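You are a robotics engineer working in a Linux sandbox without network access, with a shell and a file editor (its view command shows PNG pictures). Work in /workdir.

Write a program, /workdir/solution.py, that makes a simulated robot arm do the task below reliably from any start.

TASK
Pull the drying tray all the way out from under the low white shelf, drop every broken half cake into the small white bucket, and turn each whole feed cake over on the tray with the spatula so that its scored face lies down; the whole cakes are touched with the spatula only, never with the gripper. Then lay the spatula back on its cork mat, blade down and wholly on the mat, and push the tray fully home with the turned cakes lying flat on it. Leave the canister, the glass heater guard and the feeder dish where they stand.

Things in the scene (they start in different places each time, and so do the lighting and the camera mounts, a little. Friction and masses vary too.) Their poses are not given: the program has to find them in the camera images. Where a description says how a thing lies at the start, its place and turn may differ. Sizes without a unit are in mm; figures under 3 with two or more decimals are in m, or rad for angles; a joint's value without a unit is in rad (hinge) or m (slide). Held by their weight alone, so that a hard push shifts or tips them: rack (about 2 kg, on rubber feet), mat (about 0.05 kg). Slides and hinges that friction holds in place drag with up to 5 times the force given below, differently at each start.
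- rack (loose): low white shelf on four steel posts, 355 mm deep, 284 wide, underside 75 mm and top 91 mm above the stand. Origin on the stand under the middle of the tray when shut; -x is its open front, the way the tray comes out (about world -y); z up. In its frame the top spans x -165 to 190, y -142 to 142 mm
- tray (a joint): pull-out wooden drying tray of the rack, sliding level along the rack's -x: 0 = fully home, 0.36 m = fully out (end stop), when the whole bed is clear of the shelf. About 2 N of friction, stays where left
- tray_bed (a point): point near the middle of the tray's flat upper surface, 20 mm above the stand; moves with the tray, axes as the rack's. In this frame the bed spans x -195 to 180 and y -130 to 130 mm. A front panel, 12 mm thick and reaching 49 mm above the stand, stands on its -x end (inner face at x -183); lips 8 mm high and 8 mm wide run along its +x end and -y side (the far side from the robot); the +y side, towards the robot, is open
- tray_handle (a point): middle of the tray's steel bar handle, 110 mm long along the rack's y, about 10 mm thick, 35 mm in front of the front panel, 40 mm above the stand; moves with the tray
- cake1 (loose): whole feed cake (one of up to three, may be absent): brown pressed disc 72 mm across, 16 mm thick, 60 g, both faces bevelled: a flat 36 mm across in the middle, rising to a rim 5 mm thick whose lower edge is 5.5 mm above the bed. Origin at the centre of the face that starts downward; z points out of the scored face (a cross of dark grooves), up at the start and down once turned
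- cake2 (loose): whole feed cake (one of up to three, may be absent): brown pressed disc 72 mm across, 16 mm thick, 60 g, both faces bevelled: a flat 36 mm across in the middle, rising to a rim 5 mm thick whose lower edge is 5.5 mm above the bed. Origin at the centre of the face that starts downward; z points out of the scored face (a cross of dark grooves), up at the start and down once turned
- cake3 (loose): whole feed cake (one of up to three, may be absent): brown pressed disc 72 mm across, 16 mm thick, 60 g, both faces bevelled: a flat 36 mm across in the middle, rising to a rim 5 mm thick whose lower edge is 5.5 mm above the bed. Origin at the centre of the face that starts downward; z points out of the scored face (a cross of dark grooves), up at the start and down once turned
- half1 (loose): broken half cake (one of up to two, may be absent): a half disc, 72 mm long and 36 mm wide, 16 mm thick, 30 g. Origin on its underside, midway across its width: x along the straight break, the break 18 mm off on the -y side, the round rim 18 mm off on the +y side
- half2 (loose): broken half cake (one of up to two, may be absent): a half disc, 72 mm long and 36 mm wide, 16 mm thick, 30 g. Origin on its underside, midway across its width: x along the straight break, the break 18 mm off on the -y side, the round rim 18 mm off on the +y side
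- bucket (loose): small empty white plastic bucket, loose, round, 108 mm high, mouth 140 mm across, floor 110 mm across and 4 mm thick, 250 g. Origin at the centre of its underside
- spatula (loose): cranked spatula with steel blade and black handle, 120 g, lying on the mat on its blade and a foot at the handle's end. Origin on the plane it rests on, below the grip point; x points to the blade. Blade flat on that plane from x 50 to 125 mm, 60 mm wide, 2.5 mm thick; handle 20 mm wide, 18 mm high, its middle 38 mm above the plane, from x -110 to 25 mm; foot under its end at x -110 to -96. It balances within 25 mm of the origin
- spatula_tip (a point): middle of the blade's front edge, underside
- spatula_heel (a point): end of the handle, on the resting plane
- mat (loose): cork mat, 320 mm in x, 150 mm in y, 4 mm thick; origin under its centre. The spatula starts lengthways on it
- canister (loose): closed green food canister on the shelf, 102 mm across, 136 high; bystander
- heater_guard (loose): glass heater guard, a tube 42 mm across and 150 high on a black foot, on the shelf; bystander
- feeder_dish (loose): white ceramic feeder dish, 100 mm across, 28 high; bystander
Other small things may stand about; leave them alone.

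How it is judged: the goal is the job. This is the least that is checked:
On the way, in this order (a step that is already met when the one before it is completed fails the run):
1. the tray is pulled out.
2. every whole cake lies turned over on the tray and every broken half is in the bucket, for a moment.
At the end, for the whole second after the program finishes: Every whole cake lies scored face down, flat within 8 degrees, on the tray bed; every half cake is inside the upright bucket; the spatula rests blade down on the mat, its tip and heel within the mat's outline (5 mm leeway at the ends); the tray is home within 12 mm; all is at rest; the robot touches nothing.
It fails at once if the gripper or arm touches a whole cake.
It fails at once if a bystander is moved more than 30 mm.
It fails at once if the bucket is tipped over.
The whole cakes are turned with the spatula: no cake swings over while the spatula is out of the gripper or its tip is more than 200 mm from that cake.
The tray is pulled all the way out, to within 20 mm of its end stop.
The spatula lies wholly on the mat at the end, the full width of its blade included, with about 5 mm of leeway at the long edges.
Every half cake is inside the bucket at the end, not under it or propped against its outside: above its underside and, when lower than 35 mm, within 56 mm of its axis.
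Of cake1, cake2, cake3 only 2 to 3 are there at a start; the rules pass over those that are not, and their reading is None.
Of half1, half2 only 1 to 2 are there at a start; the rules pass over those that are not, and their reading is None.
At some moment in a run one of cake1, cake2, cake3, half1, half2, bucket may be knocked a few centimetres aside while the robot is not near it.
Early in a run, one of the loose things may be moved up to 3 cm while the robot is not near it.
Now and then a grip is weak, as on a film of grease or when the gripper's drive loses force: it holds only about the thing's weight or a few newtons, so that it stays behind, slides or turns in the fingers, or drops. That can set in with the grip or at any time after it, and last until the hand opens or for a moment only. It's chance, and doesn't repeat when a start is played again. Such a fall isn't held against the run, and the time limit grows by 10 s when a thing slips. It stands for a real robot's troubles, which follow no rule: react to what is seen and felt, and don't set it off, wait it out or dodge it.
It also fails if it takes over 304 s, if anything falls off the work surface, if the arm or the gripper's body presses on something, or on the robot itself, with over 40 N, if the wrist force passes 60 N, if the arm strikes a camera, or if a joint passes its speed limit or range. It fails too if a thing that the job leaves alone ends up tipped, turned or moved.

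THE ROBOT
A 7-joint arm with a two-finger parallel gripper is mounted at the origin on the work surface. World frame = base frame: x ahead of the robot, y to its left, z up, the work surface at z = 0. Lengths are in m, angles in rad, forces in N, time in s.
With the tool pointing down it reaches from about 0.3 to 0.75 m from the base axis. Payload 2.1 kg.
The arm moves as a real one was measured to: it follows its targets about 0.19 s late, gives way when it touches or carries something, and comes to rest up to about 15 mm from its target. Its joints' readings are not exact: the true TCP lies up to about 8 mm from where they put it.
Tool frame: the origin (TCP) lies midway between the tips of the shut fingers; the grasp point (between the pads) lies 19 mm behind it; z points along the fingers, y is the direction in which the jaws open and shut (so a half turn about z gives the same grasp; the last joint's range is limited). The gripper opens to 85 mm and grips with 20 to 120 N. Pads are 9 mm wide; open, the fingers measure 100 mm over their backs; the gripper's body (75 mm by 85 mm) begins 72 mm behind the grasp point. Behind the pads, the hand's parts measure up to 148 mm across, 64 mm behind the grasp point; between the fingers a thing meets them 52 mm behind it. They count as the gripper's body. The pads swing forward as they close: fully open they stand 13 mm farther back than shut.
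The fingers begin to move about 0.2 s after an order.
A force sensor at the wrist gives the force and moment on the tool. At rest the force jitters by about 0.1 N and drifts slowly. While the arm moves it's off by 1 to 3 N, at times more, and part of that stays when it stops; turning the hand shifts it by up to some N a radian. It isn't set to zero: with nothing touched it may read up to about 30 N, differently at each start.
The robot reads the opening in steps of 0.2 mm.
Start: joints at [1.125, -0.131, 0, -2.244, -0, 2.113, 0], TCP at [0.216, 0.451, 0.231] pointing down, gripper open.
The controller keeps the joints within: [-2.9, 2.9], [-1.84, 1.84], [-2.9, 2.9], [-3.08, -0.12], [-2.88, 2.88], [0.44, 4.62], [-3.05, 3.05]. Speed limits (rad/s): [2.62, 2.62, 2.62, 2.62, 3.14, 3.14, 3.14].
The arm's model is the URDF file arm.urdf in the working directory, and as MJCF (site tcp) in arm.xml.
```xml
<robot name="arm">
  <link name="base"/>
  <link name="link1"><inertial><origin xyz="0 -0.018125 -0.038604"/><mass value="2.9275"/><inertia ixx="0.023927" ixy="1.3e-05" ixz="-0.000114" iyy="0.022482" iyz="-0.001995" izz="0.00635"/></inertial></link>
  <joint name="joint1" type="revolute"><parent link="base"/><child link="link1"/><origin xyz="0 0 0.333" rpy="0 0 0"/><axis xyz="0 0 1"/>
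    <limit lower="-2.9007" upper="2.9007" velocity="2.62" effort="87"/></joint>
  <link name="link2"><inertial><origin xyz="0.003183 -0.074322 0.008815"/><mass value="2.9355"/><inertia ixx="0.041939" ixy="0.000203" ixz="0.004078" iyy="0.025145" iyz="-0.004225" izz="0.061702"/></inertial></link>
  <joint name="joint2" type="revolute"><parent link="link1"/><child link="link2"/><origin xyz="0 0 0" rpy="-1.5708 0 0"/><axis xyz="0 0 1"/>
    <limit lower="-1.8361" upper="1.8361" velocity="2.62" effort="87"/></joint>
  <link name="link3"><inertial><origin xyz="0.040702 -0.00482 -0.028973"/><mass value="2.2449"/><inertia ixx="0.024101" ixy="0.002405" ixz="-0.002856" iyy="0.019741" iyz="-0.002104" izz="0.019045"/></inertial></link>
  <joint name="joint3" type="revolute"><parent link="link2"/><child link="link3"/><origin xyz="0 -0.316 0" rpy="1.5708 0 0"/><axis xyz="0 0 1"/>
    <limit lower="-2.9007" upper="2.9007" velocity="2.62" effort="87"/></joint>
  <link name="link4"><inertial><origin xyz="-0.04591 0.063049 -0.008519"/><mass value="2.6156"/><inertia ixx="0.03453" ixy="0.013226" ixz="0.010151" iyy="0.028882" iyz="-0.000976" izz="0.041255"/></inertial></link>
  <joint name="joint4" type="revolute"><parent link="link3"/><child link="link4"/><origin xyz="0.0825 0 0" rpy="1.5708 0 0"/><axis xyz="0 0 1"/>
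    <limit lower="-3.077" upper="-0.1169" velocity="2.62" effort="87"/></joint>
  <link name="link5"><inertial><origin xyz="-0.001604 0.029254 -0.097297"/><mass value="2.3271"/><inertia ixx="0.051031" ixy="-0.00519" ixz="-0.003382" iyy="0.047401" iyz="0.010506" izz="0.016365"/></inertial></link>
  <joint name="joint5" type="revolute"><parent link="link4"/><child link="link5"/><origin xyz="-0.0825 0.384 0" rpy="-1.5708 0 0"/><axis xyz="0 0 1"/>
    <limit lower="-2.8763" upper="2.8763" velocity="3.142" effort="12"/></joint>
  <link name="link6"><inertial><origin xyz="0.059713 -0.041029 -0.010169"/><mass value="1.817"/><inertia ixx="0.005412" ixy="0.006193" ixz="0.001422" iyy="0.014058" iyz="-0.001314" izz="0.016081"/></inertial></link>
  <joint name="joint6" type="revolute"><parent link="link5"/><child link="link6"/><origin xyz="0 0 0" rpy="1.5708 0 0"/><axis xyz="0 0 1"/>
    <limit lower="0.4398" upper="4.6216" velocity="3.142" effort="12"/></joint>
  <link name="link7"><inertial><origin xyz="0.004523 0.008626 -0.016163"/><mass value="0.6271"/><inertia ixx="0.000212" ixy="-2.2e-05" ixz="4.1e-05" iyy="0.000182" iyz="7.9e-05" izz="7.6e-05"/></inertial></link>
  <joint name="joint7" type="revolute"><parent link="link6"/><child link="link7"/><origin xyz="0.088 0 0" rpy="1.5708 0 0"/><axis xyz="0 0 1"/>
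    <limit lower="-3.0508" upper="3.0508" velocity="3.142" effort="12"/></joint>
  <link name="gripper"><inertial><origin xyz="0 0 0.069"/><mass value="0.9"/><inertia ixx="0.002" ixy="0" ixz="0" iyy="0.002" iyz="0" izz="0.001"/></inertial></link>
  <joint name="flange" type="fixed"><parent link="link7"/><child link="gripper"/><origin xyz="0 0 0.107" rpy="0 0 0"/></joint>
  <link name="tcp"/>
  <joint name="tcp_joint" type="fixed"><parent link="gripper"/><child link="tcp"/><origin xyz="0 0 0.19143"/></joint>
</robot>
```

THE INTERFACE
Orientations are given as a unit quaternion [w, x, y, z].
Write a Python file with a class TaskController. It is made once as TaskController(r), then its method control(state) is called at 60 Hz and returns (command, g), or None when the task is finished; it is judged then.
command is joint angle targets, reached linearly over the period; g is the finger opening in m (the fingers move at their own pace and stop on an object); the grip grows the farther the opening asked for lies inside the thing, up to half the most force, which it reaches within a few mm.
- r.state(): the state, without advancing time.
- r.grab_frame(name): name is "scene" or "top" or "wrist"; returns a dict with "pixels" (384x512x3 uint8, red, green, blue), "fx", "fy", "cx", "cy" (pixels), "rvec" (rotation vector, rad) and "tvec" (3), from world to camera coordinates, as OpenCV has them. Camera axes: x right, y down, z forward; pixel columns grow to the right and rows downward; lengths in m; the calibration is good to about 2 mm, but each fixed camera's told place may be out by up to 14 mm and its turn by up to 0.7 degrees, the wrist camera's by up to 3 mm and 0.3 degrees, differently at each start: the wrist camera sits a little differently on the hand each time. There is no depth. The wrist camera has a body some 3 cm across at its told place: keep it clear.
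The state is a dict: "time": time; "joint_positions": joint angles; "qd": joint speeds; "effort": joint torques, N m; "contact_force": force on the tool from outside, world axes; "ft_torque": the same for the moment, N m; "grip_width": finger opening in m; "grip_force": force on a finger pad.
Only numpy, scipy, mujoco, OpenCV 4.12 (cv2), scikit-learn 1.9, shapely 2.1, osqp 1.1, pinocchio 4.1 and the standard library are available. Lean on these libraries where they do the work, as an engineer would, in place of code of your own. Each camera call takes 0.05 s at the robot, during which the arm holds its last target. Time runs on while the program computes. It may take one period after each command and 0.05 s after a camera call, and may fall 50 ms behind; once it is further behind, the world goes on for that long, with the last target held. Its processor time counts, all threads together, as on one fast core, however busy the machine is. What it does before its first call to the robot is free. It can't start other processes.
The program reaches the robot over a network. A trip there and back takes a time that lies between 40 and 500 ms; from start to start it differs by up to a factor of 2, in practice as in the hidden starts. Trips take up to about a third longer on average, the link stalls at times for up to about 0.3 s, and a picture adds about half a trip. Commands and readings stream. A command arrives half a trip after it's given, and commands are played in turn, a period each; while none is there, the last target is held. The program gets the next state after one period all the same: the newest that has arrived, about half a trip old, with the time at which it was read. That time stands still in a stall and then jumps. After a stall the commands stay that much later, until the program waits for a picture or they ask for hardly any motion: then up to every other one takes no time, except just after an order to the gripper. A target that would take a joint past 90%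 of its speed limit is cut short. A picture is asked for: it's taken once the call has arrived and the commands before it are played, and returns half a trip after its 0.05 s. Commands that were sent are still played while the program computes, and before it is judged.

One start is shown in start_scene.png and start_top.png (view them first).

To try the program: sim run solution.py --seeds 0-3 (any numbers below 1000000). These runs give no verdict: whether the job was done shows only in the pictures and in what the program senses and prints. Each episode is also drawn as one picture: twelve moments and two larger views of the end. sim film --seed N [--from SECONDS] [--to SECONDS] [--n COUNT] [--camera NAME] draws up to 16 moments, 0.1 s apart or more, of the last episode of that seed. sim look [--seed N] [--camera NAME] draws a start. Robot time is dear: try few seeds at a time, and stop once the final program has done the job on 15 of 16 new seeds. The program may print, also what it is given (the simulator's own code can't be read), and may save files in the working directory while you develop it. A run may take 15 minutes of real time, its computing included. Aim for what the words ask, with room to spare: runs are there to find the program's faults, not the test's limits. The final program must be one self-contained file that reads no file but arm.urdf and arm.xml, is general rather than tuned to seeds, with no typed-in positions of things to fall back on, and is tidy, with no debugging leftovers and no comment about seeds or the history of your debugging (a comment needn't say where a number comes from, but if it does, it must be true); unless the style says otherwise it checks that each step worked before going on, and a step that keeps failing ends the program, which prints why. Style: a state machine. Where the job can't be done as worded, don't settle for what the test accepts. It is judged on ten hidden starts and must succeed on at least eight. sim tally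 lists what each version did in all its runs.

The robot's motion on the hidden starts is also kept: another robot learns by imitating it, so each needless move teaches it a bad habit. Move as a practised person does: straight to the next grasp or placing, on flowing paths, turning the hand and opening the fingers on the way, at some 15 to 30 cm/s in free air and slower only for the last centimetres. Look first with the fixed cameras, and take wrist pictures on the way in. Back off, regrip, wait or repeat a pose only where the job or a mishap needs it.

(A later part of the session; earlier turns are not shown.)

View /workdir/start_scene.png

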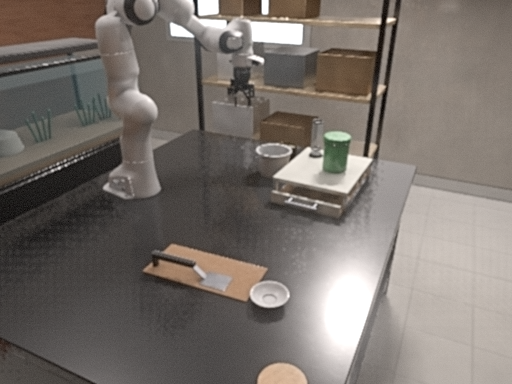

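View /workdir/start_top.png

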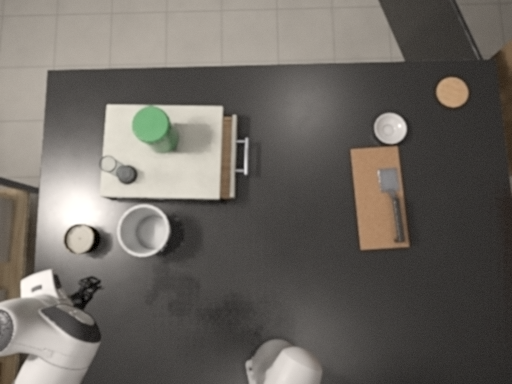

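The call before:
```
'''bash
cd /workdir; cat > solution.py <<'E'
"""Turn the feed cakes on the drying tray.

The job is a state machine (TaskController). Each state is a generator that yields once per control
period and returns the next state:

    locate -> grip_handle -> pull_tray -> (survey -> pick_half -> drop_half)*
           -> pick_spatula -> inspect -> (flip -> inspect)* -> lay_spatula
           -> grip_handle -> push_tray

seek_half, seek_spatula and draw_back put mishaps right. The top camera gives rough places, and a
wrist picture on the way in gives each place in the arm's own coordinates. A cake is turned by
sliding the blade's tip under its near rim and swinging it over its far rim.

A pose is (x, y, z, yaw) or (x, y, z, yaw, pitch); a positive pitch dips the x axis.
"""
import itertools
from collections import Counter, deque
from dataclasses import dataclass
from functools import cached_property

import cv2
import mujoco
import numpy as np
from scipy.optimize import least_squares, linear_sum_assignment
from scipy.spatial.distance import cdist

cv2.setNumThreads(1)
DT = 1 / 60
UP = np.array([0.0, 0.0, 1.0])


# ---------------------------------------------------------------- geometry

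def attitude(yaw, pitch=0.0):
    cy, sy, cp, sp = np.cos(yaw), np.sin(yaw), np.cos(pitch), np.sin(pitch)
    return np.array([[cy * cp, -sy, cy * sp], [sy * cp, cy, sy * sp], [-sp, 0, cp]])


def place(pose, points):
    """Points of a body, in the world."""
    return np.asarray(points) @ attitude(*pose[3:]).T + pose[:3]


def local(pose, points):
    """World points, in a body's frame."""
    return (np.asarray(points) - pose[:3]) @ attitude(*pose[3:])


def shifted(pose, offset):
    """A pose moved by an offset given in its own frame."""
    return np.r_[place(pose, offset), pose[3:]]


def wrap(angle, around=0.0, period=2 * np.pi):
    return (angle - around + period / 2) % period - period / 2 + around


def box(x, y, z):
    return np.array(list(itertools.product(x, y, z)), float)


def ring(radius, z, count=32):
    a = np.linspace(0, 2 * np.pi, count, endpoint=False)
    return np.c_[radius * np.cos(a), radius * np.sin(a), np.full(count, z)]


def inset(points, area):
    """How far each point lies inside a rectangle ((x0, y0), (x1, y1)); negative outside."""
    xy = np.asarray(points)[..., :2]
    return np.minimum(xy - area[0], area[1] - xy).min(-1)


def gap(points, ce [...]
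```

    """Pose (x lengthways), length and width of the least rectangle round level points."""
    centre, size, angle = cv2.minAreaRect(points[:, :2].astype(np.float32))
    return np.r_[centre, z, wrap(np.radians(angle + 90 * (size[1] > size[0])), 0, np.pi)], max(size), min(size)


def half_shaped(points, z):
    """The pose of a half cake, lying or standing, whose outline these points could fill; else None."""
    pose, length, width = rectangle(points, z)
    return pose if 0.058 < length < 0.088 and 0.012 < width < 0.052 else None


def find_rack(view):
    """Rack pose from above: the shelf is sought round the green canister that stands on it."""
    red, green, blue = view.rgb.transpose(2, 0, 1)
    for blob in blobs((green > 1.2 * red + 8) & (green > 1.1 * blue + 8), 300):
        start = np.r_[view.ground(blob.mean(0), 0.2)[:2], 0, np.pi / 2]
        _, pose = view.search(view.whiteness, [SHELF], start, 0.15, np.arange(-16, 17, 4), 0.5, 4)
        pose, share = view.fit(view.whiteness, [SHELF], pose, [0.02, 0.02, 1e-4, 0.1], 0.15)
        if share > 0.5:
            return pose
    return None


def find_mat(view):
    """Mat pose from above: the cork-coloured patch of the right size."""
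    for least_warmth in (0.2, 0.28, 0.14):
        cork = cv2.morphologyEx((view.warmth > least_warmth).astype(np.uint8), cv2.MORPH_OPEN, np.ones((3, 3)))
        for blob in blobs(cork, 1500):
            pose, length, width = rectangle(view.ground(blob, MAT_HEIGHT), 0)
            if abs(length - 0.32) < 0.03 and abs(width - 0.15) < 0.025:
                return pose
    return None


def find_spatula(view, mat):
    """Spatula pose from above, lying either way round on the mat."""
    turns = [end + skew for end in (0, 180) for skew in range(-18, 19, 3)]
    score, pose = view.search(-view.warmth, SPATULA, shifted(mat, MAT_HEIGHT * UP), (0.07, 0.06), turns, 0.3, 1.5)
    return pose if score > 0.25 else None


def find_bucket(view):
    """Bucket pose from above: the best white circle of its size anywhere within the arm's reach."""
    score, pose = view.search(view.whiteness, [BUCKET_RIM], np.array([0.4, 0, 0, 0]), (0.4, 0.7), [0], 0.6, 2)
    return pose if score > 0.55 else None


def see_tray_front(view, tray):
    _, pose = view.search(view.whiteness, TRAY_FRONT, tray, 0.065, [-3, 0, 3], 0.4, 4)
    pose, share = view.fit(view.whiteness, TRAY_FRONT, pose, [0.01, 0.01, 0.002, 0.03], 0.15)
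    return pose if share > 0.5 else None


def see_rack(view, tray):
    """Rack pose from a wrist picture of a tray that is nearly home."""
    _, pose = view.search(view.whiteness, [SHELF], shifted(tray, [0.025, 0, 0]), (0.032, 0), [0], 0.4, 3)
    pose, share = view.fit(view.whiteness, [SHELF], pose, [0.01, 0.01, 1e-4, 1e-3], 0.15)
    return shifted(tray, [local(tray, pose[:3])[0], 0, 0]) if share > 0.25 else None


def see_bucket(view, bucket):
    _, pose = view.search(view.whiteness, [BUCKET_RIM], bucket, 0.08, [0], 0.4, 6)
    pose, share = view.fit(view.whiteness, [BUCKET_RIM], pose, [0.01, 0.01, 1e-4, 1e-3], 0.15)
    return pose if share > 0.4 else None


def cake_in_bucket(view, bucket):
    """Area of cake, in m2, that shows inside the bucket's rim."""
    pixels = (view.cover([BUCKET_RIM], bucket) * view.free * (view.warmth > 0.17)).sum()
    return pixels * (view.eye[2] / view.focal[0]) ** 2


def see_mat(view, mat):
    _, pose = view.search(view.warmth, [MAT], mat, 0.05, [-4, 0, 4], 0.2, 5)
    pose, share = view.fit(view.warmth, [MAT], pose, [0.01, 0.01, 1e-4, 0.03], 0.08)
    return pose if share > 0.5 else None


def see_spatula(view, guess, reach, turns, lying_level=True):
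    """Pose, with pitch, of the spatula lying near `guess`."""
    _, pose = view.search(view.colour, SPATULA, np.r_[guess[:4], 0], reach, turns, 0.4, 4)
    doubt = [0.01, 0.01, 0.002, 0.05, 1e-4] if lying_level else [0.01, 0.01, 0.006, 0.05, 0.05]
    pose, share = view.fit(view.colour, SPATULA, pose, doubt, 0.15, (7, 4, 3))
    return pose if share > 0.55 else None


def see_slip(view, hand):
    """How the held spatula has slid (m) and turned (rad) in the fingers; None if it has not."""
    def handle_pose(slide, pitch):
        return shifted(np.r_[place(hand, GRIP_AXIS - GRIP_POINT), hand[3], hand[4] + pitch], [slide, 0, 0])

    handle = [HANDLE - GRIP_AXIS]
    pose, share = view.fit(view.colour, handle, handle_pose(0, 0), [0.003, 0.003, 1e-4, 0.02, 0.1], 0.15, (9, 3, 2))
    if share > 0.65 and abs(pose[4] - hand[4]) < 0.09 and abs(local(hand, pose[:3])[0]) < 0.007:
        return None
    slips = itertools.product(np.arange(-0.02, 0.07, 0.01), np.arange(-1.2, 1.21, 0.1))
    return max(slips, key=lambda slip: view.search(view.colour, handle, handle_pose(*slip), 0, [0], 0.4, 4)[0])


@dataclass
class Cake:
    position: np.ndarray
    turned: bool | None  # None until a picture shows which face is up


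class BedMap:
    """The tray bed as seen from straight above: where it is dark, and its edges by direction."""

    CELL, BORDER, DIRECTIONS = 0.002, 20, 12

    def __init__(self, view, tray):
        self.view, self.tray = view, tray
        pad = self.BORDER * self.CELL
        xs, ys = (np.arange(low + 0.012 - pad, high - 0.012 + pad, self.CELL / 2) for low, high in BED_AREA.T)
        grid = np.stack(np.meshgrid(xs, ys, [BED_HEIGHT + 0.008], indexing="ij"), -1)[:, :, 0]
        image = view.sample(view.colour, view.project(place(tray, grid)))
        grid = grid[::2, ::2]
        self.inner = (slice(self.BORDER, -self.BORDER),) * 2
        self.cells = place(tray, grid[self.inner] - 0.008 * UP)

        gx, gy = (cv2.Sobel(image, -1, *order, scale=0.25) for order in ((0, 1), (1, 0)))
        xx, xy, yy = (cv2.transform(a * b, np.ones((1, 3))) for a, b in ((gx, gx), (gx, gy), (gy, gy)))
        self.seen = cv2.erode(np.isfinite(xx).astype(np.float32), np.ones((3, 3)))[::2, ::2]
        xx, xy, yy = np.nan_to_num([xx, xy, yy])
        self.edges = []
        for angle in np.arange(self.DIRECTIONS) * np.pi / self.DIRECTIONS:
            c, s = np.float32([np.cos(2 * angle), np.sin(2 * angle)])
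            aligned = c * (xx - yy) + 2 * s * xy - 0.6 * (xx + yy)
            strength = np.clip(np.sqrt(np.maximum(aligned, 0)) / 0.09 - 0.2, 0, 1)
            self.edges.append(cv2.dilate(strength, np.ones((3, 3)))[::2, ::2] * self.seen)

        on_bed = (self.seen > 0) & (inset(grid, BED_AREA) > 0.004)
        light = image[::2, ::2, 0]
        light = cv2.blur(np.where(on_bed, light, np.percentile(light[on_bed], 60) if on_bed.any() else 0), (3, 3))
        wood = cv2.morphologyEx(cv2.blur(light, (9, 9)), cv2.MORPH_CLOSE, np.ones((49, 49)))
        self.dark = ((wood - light > 0.14) & on_bed).astype(np.float32)

    def mean(self, layers, points, unseen):
        """Mean of the layers, each read at its own point round every cell; `unseen` weighs hidden points."""
        rows, columns = self.cells.shape[:2]
        total, seen = np.zeros((2, rows, columns), np.float32)
        for (i, j), layer in zip(np.round(points[:, :2] / self.CELL).astype(int) + self.BORDER, layers):
            total += layer[i:i + rows, j:j + columns]
            seen += self.seen[i:i + rows, j:j + columns]
        return total / ((1 - unseen) * seen + unseen * len(points))

    def match(self, points, normals):
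        """Score, for each cell, of an outline given as points with the headings of their normals."""
        directions = np.round(normals / np.pi * self.DIRECTIONS).astype(int) % self.DIRECTIONS
        return self.mean([self.edges[k] for k in directions], points, 0.3)

    def darkness(self, points):
        return self.mean(itertools.repeat(self.dark), points, 0.05)

    def away_from(self, positions, distance):
        clear = np.ones(self.cells.shape[:2], bool)
        for position in positions:
            clear &= np.linalg.norm(self.cells[..., :2] - position[:2], axis=2) > distance
        return clear

    def peaks(self, score, least, spacing):
        """Yield the cell indices of the best scores that keep their distance."""
        while score.max() > least:
            index = np.unravel_index(score.argmax(), score.shape)
            yield index
            score = score * self.away_from([self.cells[index]], spacing)

    def groove_depth(self, position):
        """How much darker than the face around it the darkest cross on a cake is."""
        radii = np.r_[0.003:0.016:0.002, 0.021:0.032:0.002]
        spokes = np.array([ring(r, np.interp(r, (0.018, 0.036), (0.016, 0.0105)), 120) for r in radii])
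        centres = position + box(*[np.arange(-0.003, 0.0031, 0.001)] * 2, [0])
        pixels = self.view.project(spokes + centres[:, None, None]).reshape(-1, 120, 2)
        dip = np.clip(self.view.sample(self.view.thin_lines, pixels), 0, 0.3).reshape(len(centres), -1, 30)
        crosses = np.nansum(dip, 1) / (np.isfinite(dip).sum(1) + 8)
        return crosses.max() - np.median(crosses)

    def cakes(self):
        face = np.vstack([ring(0.029, 0, 20), ring(0.018, 0, 12)])
        score = self.match(ring(0.0355, 0, 48), np.linspace(0, 2 * np.pi, 48, endpoint=False))
        cakes = []
        for index in self.peaks(score * (self.darkness(face) > 0.6), 0.56, 0.055):
            pose, share = self.view.fit(self.view.colour, [CAKE], np.r_[self.cells[index], 0],
                                        [0.003, 0.003, 1e-4, 1e-3], 0.08, (3, 2))
            if share > 0.55 and self.view.share_seen(pose[:3] + face + 0.014 * UP) > 0.55:
                cakes.append(Cake(pose[:3], bool(self.groove_depth(pose[:3]) < 0.06)))
        return cakes

    def halves(self, cakes):
        arc, flat = np.linspace(0.15, np.pi - 0.15, 14), np.linspace(-0.031, 0.031, 10)
        points = np.r_[np.c_[0.0355 * np.cos(arc), 0.0355 * np.sin(arc) - 0.018, 0 * arc], box(flat, [-0.0185], [0])]
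        normals = np.r_[arc, np.full(len(flat), np.pi / 2)]
        yaws = np.linspace(0, 2 * np.pi, 36, endpoint=False)
        scores = np.array([self.match(points @ attitude(yaw).T, normals + yaw) for yaw in yaws])
        likely = (self.darkness(ring(0.011, 0, 12)) > 0.6) & self.away_from([c.position for c in cakes], 0.040)
        halves = []
        for index in self.peaks(scores.max(0) * likely, 0.72, 0.035):
            start = np.r_[self.cells[index], self.tray[3] + yaws[scores[:, index[0], index[1]].argmax()]]
            pose, share = self.view.fit(self.view.colour, [HALF], start, [0.003, 0.003, 1e-4, 0.1], 0.08, (4, 2))
            if share > 0.65:
                halves.append(pose)
        return halves

    def patches(self, cakes=()):
        """World points of each dark patch that is no whole cake and may be a half."""
        dark = self.dark[self.inner] * self.away_from([c.position for c in cakes], 0.042)
        dark = cv2.morphologyEx(dark, cv2.MORPH_OPEN, np.ones((6, 6)))
        return [self.cells[blob[:, 1], blob[:, 0]] for blob in blobs(dark, 170) if len(blob) < 900]


# ---------------------------------------------------------------- moving

class Arm:
    """Kinematics, and the targets that make the compliant arm follow a wanted joint path."""

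    # The arm's response: springs and dampers at the joints and at the flange, and the joints'
    # dry friction with its offset.
    STIFFNESS = np.diag([40.0, 30, 50, 25, 35, 25, 10]), np.array([400.0] * 3 + [15] * 3)
    DAMPING = np.diag([4.0, 6, 5, 5, 3, 2, 1]), np.array([37.0] * 3 + [2] * 3)
    FRICTION = np.array([0.65, 1.15, 0.3, 0.88, 1.17, 0.62, 0.38])
    BIAS = np.array([-0.06, -0.6, 0.05, 0.06, 0.08, -0.05, 0.0])

    def __init__(self):
        self.model = mujoco.MjModel.from_xml_path("arm.xml")
        self.data = mujoco.MjData(self.model)
        self.low, self.high = (self.model.jnt_range + [0.02, -0.02]).T
        self.sliding = np.zeros(7)

    def frame(self, q):
        """TCP position and the hand's attitude: the tool frame turned so that z points up the hand."""
        self.data.qpos[:] = q
        mujoco.mj_kinematics(self.model, self.data)
        mujoco.mj_comPos(self.model, self.data)
        return self.data.site_xpos[0].copy(), self.data.site_xmat[0].reshape(3, 3) * [1, -1, -1]

    def pose(self, q):
        p, r = self.frame(q)
        return np.r_[p, np.arctan2(-r[0, 1], r[1, 1]), np.arctan2(-r[2, 0], r[2, 2])]

    def jacobian(self, point):
        j = np.zeros((6, 7))
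        mujoco.mj_jac(self.model, self.data, j[:3], j[3:], point, self.model.nbody - 1)
        return j

    def solve(self, pose, q, iterations=3):
        """Joint angles for a hand pose, starting from q.

        The elbow stays upright, except where swinging it keeps the last joint off its limit.
        """
        wanted = attitude(*pose[3:])
        for _ in range(iterations):
            p, r = self.frame(q)
            excess = q[6] - np.clip(q[6], -2.85, 2.85)
            posture = np.zeros((2, 7))
            posture[0, 2], posture[1, 6] = 0.005, 0.3 * abs(excess)
            j = np.vstack([self.jacobian(p), posture])
            error = np.r_[pose[:3] - p, cv2.Rodrigues(wanted @ r.T)[0].ravel(),
                          -posture[0, 2] * q[2], -posture[1, 6] * excess / 2]
            q = np.clip(q + np.linalg.solve(j.T @ j + 1e-4 * np.eye(7), j.T @ error), self.low, self.high)
        return q

    def reaches(self, pose):
        """Whether the wrist lies well within the arm's stretch at a hand pose."""
        wrist = place(pose, 0.298 * UP)
        return np.hypot(np.hypot(*wrist[:2]) - 0.088 * np.cos(pose[4]),
                        wrist[2] + 0.088 * np.sin(pose[4]) - 0.333) < 0.70

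    def target(self, q, speed, acceleration, push):
        """The target that supplies the torques for this motion and for the force `push` at the TCP."""
        tcp, _ = self.frame(q)
        j = self.jacobian(self.data.xpos[-1])
        stiffness, damping = (joint + j.T * flange @ j for joint, flange in (self.STIFFNESS, self.DAMPING))
        inertial = np.zeros(7)
        mujoco.mj_crb(self.model, self.data)
        mujoco.mj_mulM(self.model, self.data, inertial, acceleration)
        self.sliding += 0.3 * (np.tanh(speed / 0.005) - self.sliding)
        torque = damping @ speed + inertial + self.FRICTION * self.sliding + self.BIAS + push @ self.jacobian(tcp)[:3]
        return np.clip(q + np.linalg.solve(stiffness, torque), self.low, self.high)


class Motion:
    """Hand motion along straight legs, smoothed so that consecutive legs flow into each other."""

    WINDOW = np.hanning(30)[1:-1] / np.hanning(30).sum()
    FREE_SPEED, SPIN = 0.28, 1.3

    def __init__(self, q):
        self.arm = Arm()
        self.q, self.speed = np.array(q, float), np.zeros(7)
        self.goal = self.arm.pose(self.q)
        self.recent = deque([self.goal] * len(self.WINDOW), len(self.WINDOW))
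        self.push, self.smooth_push = np.zeros(3), np.zeros(3)

    def step(self):
        """The joint targets for the next period."""
        self.recent.append(self.goal)
        q = self.arm.solve(self.WINDOW @ np.array(self.recent), self.q)
        speed = (q - self.q) / DT
        acceleration = (speed - self.speed) / DT
        self.q, self.speed = q, speed
        self.smooth_push += 0.15 * (self.push - self.smooth_push)
        return self.arm.target(q, speed, acceleration, self.smooth_push)

    def go(self, pose, speed=FREE_SPEED):
        start, change = self.goal, pose - self.goal
        count = int(max(np.linalg.norm(change[:3]) / speed, np.linalg.norm(change[3:]) / self.SPIN) / DT) + 1
        for i in range(1, count + 1):
            self.goal = start + change * i / count
            yield

    def stop(self):
        while np.ptp(self.recent, axis=0).max() > 1e-9:
            yield

    def arrive(self, pose, speed=FREE_SPEED):
        yield from self.go(pose, speed)
        yield from self.stop()

    def lower(self, pose, height):
        """Fly to `height` above a pose and sink onto it."""
        yield from self.go(pose + [0, 0, height, 0, 0])
        yield from self.go(pose, 0.09)

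    def rise(self, height):
        yield from self.go(self.goal + [0, 0, height, 0, 0], 0.2)


def hand(position, yaw, pitch=0.0):
    """A hand pose, with the yaw in the turn that the last joint can reach."""
    return np.r_[position, wrap(yaw, np.arctan2(position[1], position[0])), pitch]


def blade_at(tip, yaw, pitch):
    """The hand pose that puts the tip of the held spatula at a point."""
    return hand(tip - attitude(yaw, pitch) @ (TIP - GRIP_POINT), yaw, pitch)


def wait(seconds):
    for _ in range(int(seconds / DT)):
        yield


# ---------------------------------------------------------------- planning

FLIP_PITCH = 0.22
FLIP_LENGTH = 0.082  # how far ahead a turned cake comes to lie
# The tip's path for a flip, from the cake's centre: (ahead, height above the bed, speed).
FLIP_PATH = [(-0.062, 0.022, 0.26), (-0.050, -0.002, 0.06), (-0.034, -0.002, 0.05), (-0.018, -0.002, 0.045),
             *((0.042 - 0.06 * np.cos(a), 0.06 * np.sin(a), 0.09) for a in np.radians(np.arange(10, 81, 10))),
             (0.070, 0.066, 0.12)]


def plan_flip(cake, cakes, tray, bucket):
    """The pose at the cake whose x axis is the best way to turn it over, or None if there is no room."""
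    ahead = tray[3] - np.pi / 2
    others = [c.position for c in cakes if c is not cake]
    later = [place(np.r_[c.position, ahead], [FLIP_LENGTH, 0, 0]) for c in cakes if c is not cake and not c.turned]
    swing = box(np.linspace(0.035, FLIP_LENGTH, 5), [0], [0])
    blade = box(np.linspace(-0.135, -0.02, 12), (-0.03, 0, 0.03), [0])
    behind = np.vstack([box([-0.19], (-0.06, 0.06), [0]), box((-0.25, -0.30), [0], [0])])
    best, best_value = None, -np.inf
    for skew in np.radians(np.arange(-60, 61, 4)):
        lane = np.r_[cake.position, ahead + skew]
        landing = place(lane, swing[-1:])
        room = min(inset(local(tray, landing), BED_AREA)[0] - CAKE_RADIUS,
                   gap(place(lane, swing), others, 2 * CAKE_RADIUS),
                   gap(place(lane, blade), others, CAKE_RADIUS),
                   local(tray, place(lane, blade))[:, 0].min() - BED_AREA[0, 0],
                   -inset(local(shifted(tray, [TRAVEL, 0, 0]), place(lane, behind)), SHELF_AREA).max(),
                   gap(place(lane, behind), [bucket], 0.080))
        value = min(room, 0.012) + 0.4 * np.clip(gap(landing, later, 2 * CAKE_RADIUS), -0.02, 0.01) - 0.01 * abs(skew)
        if room > 0.004 and value > best_value:
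            best, best_value = lane, value
    return best


def plan_half_grasp(half, cakes, ahead):
    """Hand pose and finger opening for a half that keep the fingers off the whole cakes, or None."""
    across = [([x, 0, 0], 0, opening) for opening in (0.056, 0.046) for x in (0, -0.007, 0.007, -0.014, 0.014)]
    lengthways = [([0, -0.012, 0], np.pi / 2, 0.084)]
    for needed in (0.010, 0.004):
        for offset, angle, opening in across + lengthways:
            pose = hand(place(half, offset) + 0.001 * UP, wrap(half[3] + angle, ahead, np.pi))
            reach = np.linspace(opening / 2 - 0.010, opening / 2 + 0.009, 5)
            fingers = place(pose, box((-0.006, 0.006), np.r_[reach, -reach], [0]))
            if gap(fingers, [c.position for c in cakes], CAKE_RADIUS) > needed:
                return pose, opening
    return None


# ---------------------------------------------------------------- the job

SPATULA_WEIGHT = 1.2
HANDLE_OPENING, HALF_OPENING, SPATULA_OPENING = 0.032, 0.056, 0.050


class GiveUp(Exception):
    """A step keeps failing, or cannot be done."""


class TaskController:
    def __init__(self, r):
        self.robot = r
        self.state = r.state()
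        self.motion = Motion(self.state["joint_positions"])
        self.opening = 0.085
        self.failures = Counter()
        self.on_loss = None  # while a thing is held: the state to enter if it leaves the fingers
        self.last_held = None  # hand pose at which it was last felt

        self.rack = self.tray = self.mat = self.spatula = self.bucket = None
        self.rack_checked = self.mat_checked = False
        self.cakes, self.halves = [], []
        self.half_hint = 0.0  # where along the tray to look for the next half
        self.fallen_halves = 0
        self.bucket_fill = 0.0
        self.slip = None
        self.lane = self.target = None
        self.extra_looks = 0
        self.after_spatula = None  # the state that follows laying the spatula down
        self.closing = False
        self.machine = self.run()

    def control(self, state):
        self.state = state
        try:
            next(self.machine)
        except StopIteration:
            return None
        return self.motion.step(), self.opening

    def run(self):
        state = self.locate
        try:
            while state:
                self.log(state.__name__)
                state = yield from self.supervise(state())
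            self.log("the job is done")
        except GiveUp as reason:
            self.log(f"giving up: {reason}")
            yield from self.motion.stop()

    def supervise(self, steps):
        """Run one state, breaking it off if what the fingers hold is lost."""
        while True:
            if self.on_loss and self.state["grip_force"] > 0.5 and self.state["grip_width"] > 0.004:
                self.last_held = self.measured()
            if self.on_loss and self.state["grip_width"] < 0.003:
                recovery = self.on_loss
                self.let_go(HANDLE_OPENING)
                self.failed("the grip was lost", allowed=6)
                return recovery
            try:
                yield next(steps)
            except StopIteration as end:
                return end.value

    # ------------------------------------------------------------ helpers

    def log(self, text):
        print(f"{self.state['time']:6.1f} s  {text}")

    def failed(self, reason, allowed=3):
        self.failures[reason] += 1
        self.log(reason)
        if self.failures[reason] > allowed:
            raise GiveUp(f"{reason} ({self.failures[reason]} times)")

    def measured(self):
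        return self.motion.arm.pose(self.state["joint_positions"])

    def look(self, camera):
        view = View(self.robot.grab_frame(camera))
        self.state = self.robot.state()
        if camera == "wrist":
            view.hide(hand_solids(self.state["grip_width"]), self.measured())
        return view

    def grasp(self, pose, height, width, on_loss):
        """Sink onto a grasp and shut the fingers as the hand comes to rest."""
        yield from self.motion.lower(pose, height)
        yield from wait(0.3)
        travel, self.opening = self.opening - width, 0.0
        yield from wait(0.3 + travel / 0.14)
        self.on_loss, self.last_held = on_loss, pose

    def let_go(self, opening):
        self.on_loss, self.opening = None, opening
        self.motion.push[:] = 0

    def gently(self, moves, limit):
        """Make the moves unless the hand meets more than `limit` newtons; returns whether it did not."""
        rest = np.array(self.state["contact_force"])
        force = np.zeros(3)
        for _ in moves:
            force += 0.2 * (self.state["contact_force"] - rest - force)
            if np.linalg.norm(force) > limit:
                return False
            yield
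        return True

    @property
    def ahead(self):
        """Heading across the tray, from its open side to its far lip."""
        return self.tray[3] - np.pi / 2

    @property
    def out(self):
        return -local(self.rack, self.tray[:3])[0]

    def over_tray(self, x, y, z, pitch=0.0):
        return hand(place(self.tray, [x, y, z]), self.ahead, pitch)

    def surface_under(self, point):
        """Height, in the arm's coordinates, of what a thing dropped at a point lands on."""
        for pose, area, height in ((self.rack, SHELF_AREA, SHELF_HEIGHT), (self.tray, BED_AREA, BED_HEIGHT),
                                   (self.mat, MAT_AREA, MAT_HEIGHT)):
            if inset(local(pose, point), area) > 0:
                return self.tray[2] + height
        return self.tray[2]

    def see_bed(self, view, height_doubt):
        """Update the tray's pose and the list of whole cakes; returns the bed's map and all round things on it."""
        tray, share = view.fit(view.warmth, [BED], self.tray, [0.003, 0.003, height_doubt, 0.005], 0.08)
        if share > 0.6:
            self.tray = tray
        bed = BedMap(view, self.tray)
        seen = bed.cakes()
        distances = np.array([[np.linalg.norm(a.position - b.position) for b in seen] for a in self.cakes])
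        distances = np.minimum(distances.reshape(len(self.cakes), len(seen)), 0.12)
        pairs = {i: j for i, j in zip(*linear_sum_assignment(distances)) if distances[i, j] < 0.12}
        for i, cake in enumerate(self.cakes):
            if i in pairs:
                self.cakes[i] = seen[pairs[i]]
            elif view.share_seen(cake.position + CAKE) > 0.95:
                cake.turned = None
        self.cakes += [cake for j, cake in enumerate(seen) if j not in pairs.values() and not cake.turned]
        self.cakes.sort(key=lambda cake: -local(self.tray, cake.position)[0])
        return bed, self.cakes + seen

    # ------------------------------------------------------------ the tray

    def locate(self):
        view = self.look("top")
        self.rack, self.mat, self.bucket = find_rack(view), find_mat(view), find_bucket(view)
        self.spatula = None if self.mat is None else find_spatula(view, self.mat)
        missing = [name for name in ("rack", "mat", "spatula", "bucket") if getattr(self, name) is None]
        if missing:
            self.failed(f"not seen from above: {', '.join(missing)}")
            yield from wait(0.3)
            return self.locate
        self.tray = self.rack
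        return self.grip_handle

    def grip_handle(self):
        """Take hold of the tray's handle. Before closing, the same picture checks the laid spatula."""
        self.opening = HANDLE_OPENING
        x = BAR_X
        if self.closing and self.out > TRAVEL - 0.03:
            x = min(x, local(self.tray, self.spatula[:3])[0] + 0.09)
        yield from self.motion.arrive(self.over_tray(x, 0, 0.17 + 0.03 * self.failures["the handle was not seen"]))
        view = self.look("wrist")
        tray = see_tray_front(view, self.tray)
        rack = self.rack if self.rack_checked or tray is None else see_rack(view, tray)
        if tray is None or rack is None:
            self.failed("the handle was not seen")
            return self.grip_handle
        if not self.rack_checked:
            # The top camera errs for the other things much as it did for the rack.
            for pose in (self.mat, self.spatula, self.bucket):
                pose[:3] += np.clip(rack[:3] - self.rack[:3], -0.025, 0.025)
        self.tray, self.rack, self.rack_checked = tray, rack, True
        if self.closing and self.out > TRAVEL - 0.03 and not self.spatula_on_mat(view):
            self.failed("the spatula is not wholly on the mat")
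            self.closing = False
            return self.pick_spatula
        yield from self.grasp(self.over_tray(BAR_X, 0, 0.026), 0.04, 0.010, self.lost_handle)
        return self.push_tray if self.closing else self.pull_tray

    def slide(self, goal):
        """Slide the held tray just past `goal`, supplying the drag that the wrist feels, and let go."""
        motion = self.motion
        way = np.sign(self.out - goal) * attitude(self.tray[3])[:, 0]
        rest = np.array(self.state["contact_force"])
        for _ in motion.go(motion.goal + np.r_[way * (abs(goal - self.out) + 0.005), 0, 0], 0.18):
            motion.push += 0.05 * (np.clip((rest - self.state["contact_force"]) @ way, 0, 11) * way - motion.push)
            yield
        yield from motion.stop()
        self.let_go(HANDLE_OPENING)
        yield from wait(0.35)

    def follow_handle(self, hand_pose):
        self.tray = np.r_[hand_pose[:2] - attitude(self.tray[3])[:2, 0] * BAR_X, self.tray[2:]]

    def lost_handle(self):
        self.follow_handle(self.last_held)
        yield from self.motion.rise(0.05)
        return self.grip_handle

    def pull_tray(self):
        yield from self.slide(TRAVEL)
        view = self.look("top")
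        self.follow_handle(self.measured())
        score, tray = view.search(view.warmth, [BED], self.tray, 0.045, [0], 0.2, 2)
        spots = [local(tray, patch.mean(0)) for patch in BedMap(view, tray).patches()]
        self.half_hint = min((x for x, y, _ in spots if y < 0 and abs(x) < 0.12), default=0.0)
        yield from self.motion.rise(0.045)
        if self.out < TRAVEL - 0.008:
            self.failed("the tray is not fully out")
            return self.grip_handle
        return self.survey

    def push_tray(self):
        yield from self.slide(0)
        self.follow_handle(self.motion.goal)
        yield from self.motion.rise(0.045)
        yield from self.motion.arrive(self.over_tray(BAR_X, 0, 0.12))
        view = self.look("wrist")
        tray = see_tray_front(view, self.tray)
        rack = None if tray is None else see_rack(view, tray)
        if rack is not None:
            self.tray, self.rack = tray, rack
            self.log(f"the tray stands {self.out * 1000:.0f} mm out")
        if rack is None or self.out > 0.006:
            self.failed("the tray is not home")
            return self.grip_handle
        return None

    # ------------------------------------------------------------ the halves

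    def survey(self):
        """Look over the bed on the way to a half."""
        self.opening = HALF_OPENING
        extra = self.failures["not all pieces are in sight"]
        yield from self.motion.arrive(self.over_tray(np.clip(self.half_hint, -0.05, 0.05), -0.04, 0.18 + 0.04 * extra))
        view = self.look("wrist")
        _, tray = view.search(view.warmth, [BED], self.tray, (0.06, 0.008), [0], 0.2, 4)
        if local(self.rack, tray[:3])[0] > 0.014 - TRAVEL:
            self.tray = tray
            self.failed("the tray is not fully out")
            return self.grip_handle
        self.tray = tray
        first = not self.cakes
        bed, discs = self.see_bed(view, 0.001)
        self.halves = bed.halves(discs)
        if not self.halves and (first or self.fallen_halves):
            shapes = (half_shaped(patch, patch[0, 2]) for patch in bed.patches(discs))
            self.halves = [pose for pose in shapes if pose is not None]
        self.halves.sort(key=lambda half: np.linalg.norm(half[:2] - self.motion.goal[:2]))
        self.log(f"{len(self.cakes)} whole cakes, {len(self.halves)} halves")
        if len(self.cakes) < 2 or (not self.halves and (self.fallen_halves or not self.bucket_fill)):
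            self.failed("not all pieces are in sight")
            return self.seek_half if self.fallen_halves else self.survey
        return self.pick_half if self.halves else self.pick_spatula

    def pick_half(self):
        grasp = plan_half_grasp(self.halves[0], self.cakes, self.ahead)
        if grasp is None:
            raise GiveUp("a half cannot be gripped without touching a whole cake")
        pose, self.opening = grasp
        yield from self.grasp(pose, 0.04, 0.032, self.lost_half)
        return self.drop_half

    def drop_half(self):
        motion = self.motion
        yaw = motion.goal[3]
        way = (self.bucket[:3] - motion.goal[:3]) * [1, 1, 0]
        distance = np.linalg.norm(way)
        way /= distance
        yield from motion.rise(0.05)
        yield from motion.go(hand(self.bucket[:3] - min(0.24, distance) * way + 0.16 * UP, yaw))
        while True:
            height = 0.18 + 0.04 * self.failures["the bucket was not seen"]
            yield from motion.arrive(hand(self.bucket[:3] - 0.02 * way + height * UP, yaw))
            bucket = see_bucket(self.look("wrist"), self.bucket)
            if bucket is not None:
                break
            self.failed("the bucket was not seen")
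        self.bucket = bucket
        yield from motion.go(hand(bucket[:3] + 0.112 * UP, yaw), 0.2)
        yield from wait(0.3)
        self.let_go(max(HALF_OPENING, self.state["grip_width"] + 0.012))
        yield from wait(0.5)
        fill = cake_in_bucket(self.look("wrist"), bucket)
        yield from motion.rise(0.04)
        if fill < 0.0004:
            self.failed("the half is not in the bucket")
            return self.lost_half
        self.halves.pop(0)
        return self.after_half(fill)

    def after_half(self, fill):
        self.bucket_fill = fill
        self.fallen_halves = 0
        if self.halves:
            self.half_hint = local(self.tray, self.halves[0][:3])[0]
            return self.survey
        return self.pick_spatula

    def lost_half(self):
        self.halves.pop(0)
        self.fallen_halves = 1
        yield from self.motion.go(np.r_[self.motion.goal[:2], max(self.motion.goal[2], 0.15), self.motion.goal[3:]])
        spot = local(self.tray, self.last_held[:3])
        self.half_hint = spot[0]
        return self.survey if inset(spot, BED_AREA) > 0.03 else self.seek_half

    def seek_half(self):
        """Look round the place where a half fell: on the table, on the shelf and in the bucket."""
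        self.opening = HALF_OPENING
        height = 0.27 + 0.05 * self.failures["not all pieces are in sight"]
        yield from self.motion.arrive(hand(np.r_[self.last_held[:2], height], self.ahead))
        view = self.look("wrist")
        bucket = see_bucket(view, self.bucket)
        self.bucket = self.bucket if bucket is None else bucket
        loose = (view.warmth > 0.15) * view.free * (1 - view.cover([BUCKET_RIM], self.bucket))
        loose *= 1 - cv2.dilate(view.cover([BED], self.tray), np.ones((9, 9)))
        for blob in blobs(cv2.morphologyEx(loose, cv2.MORPH_OPEN, np.ones((7, 7))), 300):
            z = self.surface_under(view.ground(blob.mean(0), self.tray[2] + SHELF_HEIGHT))
            z = z if z > self.tray[2] + 2 * BED_HEIGHT else self.tray[2]
            half = half_shaped(view.ground(blob, z + 0.008), z)
            if half is not None:
                self.halves.insert(0, half)
                yield from self.motion.go(hand(np.r_[half[:2], 0.17], wrap(half[3], self.ahead, np.pi)))
                return self.pick_half
        fill = cake_in_bucket(view, self.bucket)
        if fill > self.bucket_fill + 0.0005 or gap([self.last_held], [self.bucket], 0.04) < 0:
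            self.log("the half fell into the bucket")
            return self.after_half(fill)
        return self.survey

    # ------------------------------------------------------------ the spatula

    def pick_spatula(self):
        self.opening = SPATULA_OPENING
        yield from self.motion.arrive(hand(place(self.spatula[:4], [0.025, 0, 0.165]), self.spatula[3]))
        view = self.look("wrist")
        on_mat = inset(local(self.mat, self.spatula[:3]), MAT_AREA) > 0
        spatula = see_spatula(view, self.spatula, 0.065, np.arange(-9, 10, 3), on_mat)
        if spatula is None:
            self.failed("the spatula was not seen")
            return self.seek_spatula
        self.spatula = spatula
        if not self.mat_checked:
            view.hide(SPATULA, spatula)
            mat = see_mat(view, np.r_[self.mat[:2], spatula[2] - MAT_HEIGHT, self.mat[3]])
            if mat is None:
                self.failed("the mat was not seen")
                return self.pick_spatula
            self.mat, self.mat_checked = mat, True
        yield from self.grasp(hand(place(spatula, GRIP_POINT), *spatula[3:]), 0.04, 0.018, self.lost_spatula)
        self.motion.push[2] = SPATULA_WEIGHT
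        yield from self.motion.rise(0.07)
        return self.inspect

    def lost_spatula(self):
        self.spatula = np.r_[self.last_held[:2], self.surface_under(self.last_held[:3]), self.last_held[3]]
        for cake in self.cakes:
            if cake is self.target:
                cake.turned = None
        yield from self.motion.rise(0.03)
        return self.seek_spatula

    def seek_spatula(self):
        """Look widely round the place where the spatula was last known to be."""
        self.opening = SPATULA_OPENING
        height = 0.25 + 0.04 * self.failures["the spatula was not seen"]
        yield from self.motion.arrive(hand(np.r_[self.spatula[:2], height], self.spatula[3]))
        spatula = see_spatula(self.look("wrist"), self.spatula, 0.10, np.arange(-60, 61, 4), False)
        if spatula is None:
            self.failed("the spatula was not seen")
            return self.seek_spatula
        self.spatula = spatula
        return self.pick_spatula

    def lay_spatula(self):
        """Lay the spatula along the mat's middle, or as far beside it as keeps clear of the tray's handle."""
        spot = np.r_[self.mat[:2], self.mat[2] + MAT_HEIGHT, wrap(self.mat[3], self.ahead, np.pi)]
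        aside = np.clip(0.075 - (BAR_X - local(self.tray, spot[:3])[0]), 0, 0.025)
        self.spatula = shifted(spot, [-0.0075, -aside, 0])
        slide, turned = self.slip or (0, 0)
        pitch = np.clip(-turned, -0.35, 0.35)
        sole = (SPATULA_SOLE - GRIP_AXIS + [slide, 0, 0]) @ attitude(0, pitch + turned).T
        axis = place(self.spatula, [GRIP_AXIS[0] - slide, 0, -sole[:, 2].min() - 0.0005])
        pose = hand(axis - attitude(spot[3], pitch) @ (GRIP_AXIS - GRIP_POINT), spot[3], pitch)
        yield from self.motion.go(pose + [0, 0, 0.085, 0, 0])
        yield from self.gently(self.motion.lower(pose, 0.025), 9)
        yield from wait(0.35)
        self.let_go(SPATULA_OPENING - 0.01)
        self.slip = None
        yield from wait(0.35)
        yield from self.motion.rise(0.06)
        self.closing = self.after_spatula == self.grip_handle
        return self.after_spatula

    def spatula_on_mat(self, view):
        spatula = see_spatula(view, self.spatula, 0.04, np.arange(-9, 10, 3))
        if spatula is None:
            return False
        self.spatula = spatula
        margin = inset(local(self.mat, place(spatula, SPATULA_SOLE)), MAT_AREA).min()
        self.log(f"the spatula lies {margin * 1000:.0f} mm inside the mat's edge")
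        return margin > 0.004

    # ------------------------------------------------------------ the whole cakes

    def viewpoint(self):
        """Where the wrist camera sees, past the spatula, the cake just moved and the next one."""
        unsure = [local(self.tray, c.position) for c in self.cakes if c.turned is None]
        waiting = [local(self.tray, c.position) for c in self.cakes if c.turned is False]
        x, y = (waiting[0][0] - 0.028, min(0.035, waiting[0][1] + 0.04)) if waiting else (-0.2, 0.035)
        if unsure:
            side = np.clip(x - unsure[0][0], 0.10, 0.125) if x > unsure[0][0] else np.clip(x - unsure[0][0], -0.125, -0.08)
            x, y = unsure[0][0] + side * (-1) ** self.extra_looks, min(y, unsure[0][1] + 0.075)
        return self.over_tray(np.clip(x, -0.22, 0.11), y - 0.02 * self.extra_looks, 0.15 + 0.03 * self.extra_looks, -0.15)

    def lies_flat(self, cake):
        """Whether a cake is clear of the lips and of the other cakes."""
        others = [c.position for c in self.cakes if c is not cake]
        return (inset(local(self.tray, cake.position), BED_AREA + [(0, 0), (0, 0.015)]) > CAKE_RADIUS - 0.004
                and gap([cake.position], others, 2 * CAKE_RADIUS) > -0.004)

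    def inspect(self):
        """Check the grip and the cakes, and choose what the spatula does next."""
        yield from self.motion.arrive(self.viewpoint())
        view = self.look("wrist")
        pose = self.measured()
        self.slip = see_slip(view, pose)
        if self.slip or self.state["grip_force"] < 20:
            self.failed("the spatula is not firm in the fingers", allowed=4)
            self.after_spatula = self.pick_spatula
            return self.lay_spatula
        view.hide([HANDLE * [1, 1.15, 1], BLADE], shifted(pose, -GRIP_POINT))
        bed, discs = self.see_bed(view, 1e-4)
        self.log("cakes: " + ", ".join({True: "turned", False: "scored", None: "unseen"}[c.turned] for c in self.cakes))
        if any(cake.turned is None for cake in self.cakes):
            self.failed("a whole cake is not in sight", allowed=5)
            self.extra_looks += 1
            return self.inspect
        self.extra_looks = 0
        lane, self.lane, self.target = self.lane, None, None
        if bed.halves(discs):
            self.failed("a half is left on the tray")
            self.after_spatula = self.survey
            return self.lay_spatula
        waiting = [cake for cake in self.cakes if not cake.turned]
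        if lane is not None and any(abs(local(lane, cake.position)[1]) < 0.03 for cake in waiting):
            self.failed("a cake did not turn over", allowed=5)
            self.after_spatula = self.pick_spatula
            return self.lay_spatula
        for cake in waiting:
            self.target, self.lane = cake, plan_flip(cake, self.cakes, self.tray, self.bucket)
            if self.lane is not None:
                return self.flip
        awry = waiting or sorted((cake for cake in self.cakes if not self.lies_flat(cake)),
                                 key=lambda cake: -local(self.tray, cake.position)[1])
        if awry:
            self.failed("a cake has no room", allowed=5)
            self.target = awry[0]
            return self.draw_back
        self.after_spatula = self.grip_handle
        return self.lay_spatula

    def stroke(self, lane, path, pitch):
        """Lead the blade's tip along a path in a lane, never below the bed where it is not over it."""
        for ahead, height, speed in path:
            over_bed = local(self.tray, place(lane, [ahead, 0, 0]))[1] < BED_AREA[1, 1] - 0.005
            tip = place(lane, [ahead, 0, height if over_bed else max(height, 0.0012)])
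            yield from self.motion.go(blade_at(tip, lane[3], pitch), speed)

    def flip(self):
        cake = self.target
        if (yield from self.gently(self.stroke(self.lane, FLIP_PATH, FLIP_PITCH), 8)):
            cake.position = place(self.lane, [FLIP_LENGTH, 0, 0])
        else:
            self.failed("the blade met resistance")
            yield from self.motion.rise(0.05)
        cake.turned = None
        return self.inspect

    def draw_back(self):
        """Hook the blade behind a cake and draw it towards the tray's open side."""
        cake = self.target
        lane = np.r_[cake.position, self.ahead]
        y = local(self.tray, cake.position)[1]
        to_lip = y - BED_AREA[0, 1]
        hook, height = (min(0.052, to_lip - 0.004), 0.003) if to_lip > 0.046 else (0.040, 0.009)
        draw = 0.035 if cake.turned else max(0.02, 0.04 - y)
        pitch = next((p for p in (0.7, 0.6, 0.5)
                      if self.motion.arm.reaches(blade_at(place(lane, [hook, 0, 0.05]), lane[3], p))), 0.42)
        end = 0.046 - draw
        path = [(hook, 0.045, 0.2), (hook, height, 0.05), (end, 0.003, 0.05), (end + 0.008, 0.045, 0.1)]
        if not (yield from self.gently(self.stroke(lane, path, pitch), 10)):
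            yield from self.motion.rise(0.05)
        cake.position, cake.turned = place(lane, [-draw, 0, 0]), None
        return self.inspect
E
sed -i 's/^class GiveUp/class GiveUp/; s/^@dataclass$/@dataclass(eq=False)/' solution.py
cat > dev/hook.py <<'E'


import pickle as _pk, time as _tm, sys as _sys
np.set_printoptions(precision=4, suppress=True, linewidth=200, legacy='1.25')
_Base = TaskController
_fits = []
_fit = View.fit
def _spy(s, image, solids, pose, *a, **k):
    r = _fit(s, image, solids, pose, *a, **k); _fits.append((_sys._getframe(1).f_code.co_name, solids, np.array(pose), r[0].copy(), r[1])); return r
View.fit = _spy
class _R:
    def __init__(s, r, c): s.r, s.c = r, c
    def state(s): return s.r.state()
    def grab_frame(s, n):
        global _fits
        f = s.r.grab_frame(n); g = dict(f); _fits = []
        g.update(name=n, st=s.r.state(), n=len(s.c._log), tag=s.c._tag, fits=_fits,
            mem={k: _pk.loads(_pk.dumps(v)) for k, v in vars(s.c).items() if isinstance(v, (np.ndarray, float))},
            cakes=[(c.position.copy(), c.turned) for c in s.c.cakes])
        s.c._fr.append(g); return f
class TaskController(_Base):
    def __init__(s, r):
        s._log, s._fr, s._tag, s._lines, s._n, s._cnt = [], [], '', [], 0, Counter()
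        super().__init__(_R(r, s))
    def log(s, t):
        s._lines.append((s.state['time'], t))
        if ' ' not in t: s._tag = t; s._n = 0; s._cnt[t] += 1
        if ' ' in t or VERBOSE: super().log(t)
    def control(s, st):
        try: out = super().control(st)
        except Exception:
            import traceback; print(traceback.format_exc()); out = None
        s._n += 1
        if out is None:
            s._tag = 'end'; s.robot.grab_frame('top')
            name = 'data/r_%s_%04d.pkl' % (_tm.strftime('%d%H%M%S'), int(abs(s._fr[0]['tvec'][2]) * 1e5) % 10000); print('saved', name)
            _pk.dump((s._log, s._fr, s._lines), open(name, 'wb'))
        else:
            out = FAULT(s, out)
            s._log.append((dict(st), out[0], out[1], s.motion.q, s._tag))
        return out
VERBOSE = False
def FAULT(s, out): return out
E
cat > dev/build.sh <<'E'
cd /workdir; cat solution.py dev/hook.py $1 > dev/run.py
E
mkdir -p data/old; mv data/r_* data/old/; sh dev/build.sh; sim run dev/run.py --seeds 6-9
```

```text
seed 6: ran (14.87 s, 0.43 s of it while the program computed)
  peaks (forces smoothed over 0.04 s; joint_speed as a share of its limit): {'wrist_N': 12.51, 'joint_speed': 0.24}
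  printed:
       9.9 s  4 whole cakes, 0 halves
       9.9 s  not all pieces are in sight
      11.0 s  4 whole cakes, 0 halves
      11.0 s  not all pieces are in sight
      12.0 s  4 whole cakes, 0 halves
      12.0 s  not all pieces are in sight
      13.1 s  4 whole cakes, 0 halves
      13.1 s  not all pieces are in sight
      13.1 s  giving up: not all pieces are in sight (4 times)
    saved data/r_06073902_5542.pkl
seed 7: ran (96.62 s, 1.64 s of it while the program computed)
  peaks (forces smoothed over 0.04 s; joint_speed as a share of its limit): {'wrist_N': 11.17, 'joint_speed': 0.47}
  printed:
       9.3 s  3 whole cakes, 1 halves
      23.7 s  cakes: scored, scored, scored
      28.3 s  cakes: turned, scored, scored
      32.7 s  cakes: turned, scored, scored
      32.7 s  a cake did not turn over
      40.4 s  cakes: turned, scored, scored
      44.9 s  cakes: turned, scored, scored
      44.9 s  a cake did not turn over
      52.5 s  cakes: turned, scored, scored
      56.9 s  cakes: turned, scored, scored
      56.9 s  a cake did not turn over
      64.6 s  cakes: turned, scored, scored
      68.9 s  cakes: turned, scored, scored
      68.9 s  a cake did not turn over
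      76.5 s  cakes: turned, scored, scored
      81.0 s  cakes: turned, turned, scored
      85.6 s  cakes: turned, turned, turned
      89.3 s  the spatula lies 40 mm inside the mat's edge
      94.9 s  the tray stands 6 mm out
      94.9 s  the job is done
    saved data/r_06074044_3283.pkl
seed 8: ran (67.62 s, 0.89 s of it while the program computed)
  peaks (forces smoothed over 0.04 s; joint_speed as a share of its limit): {'wrist_N': 8.79, 'joint_speed': 0.38}
  printed:
       9.8 s  2 whole cakes, 2 halves
      18.8 s  2 whole cakes, 1 halves
      34.1 s  cakes: scored, scored
      38.8 s  cakes: scored, scored
      38.8 s  a cake did not turn over
      47.0 s  cakes: scored, scored
      51.7 s  cakes: turned, scored
      56.4 s  cakes: turned, turned
      60.0 s  the spatula lies 32 mm inside the mat's edge
      65.8 s  the tray stands 1 mm out
      65.8 s  the job is done
    saved data/r_06074030_6147.pkl
seed 9: ran (60.14 s, 0.82 s of it while the program computed)
  peaks (forces smoothed over 0.04 s; joint_speed as a share of its limit): {'wrist_N': 10.33, 'joint_speed': 0.3}
  printed:
       8.9 s  3 whole cakes, 2 halves
      17.1 s  3 whole cakes, 1 halves
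      30.5 s  cakes: scored, scored, scored
      35.1 s  cakes: turned, scored, scored
      39.8 s  cakes: turned, turned, scored
      44.4 s  cakes: turned, turned, turned
      48.2 s  the spatula lies 41 mm inside the mat's edge
      53.9 s  the tray stands 6 mm out
      53.9 s  the tray is not home
      58.5 s  the tray stands 6 mm out
      58.5 s  the job is done
    saved data/r_06074018_5564.pkl
seed 6 drawn, picture: /workdir/pics/film_20_6.png
seed 7 drawn, picture: /workdir/pics/film_20_7.png
seed 8 drawn, picture: /workdir/pics/film_20_8.png
seed 9 drawn, picture: /workdir/pics/film_20_9.png
4 run
```

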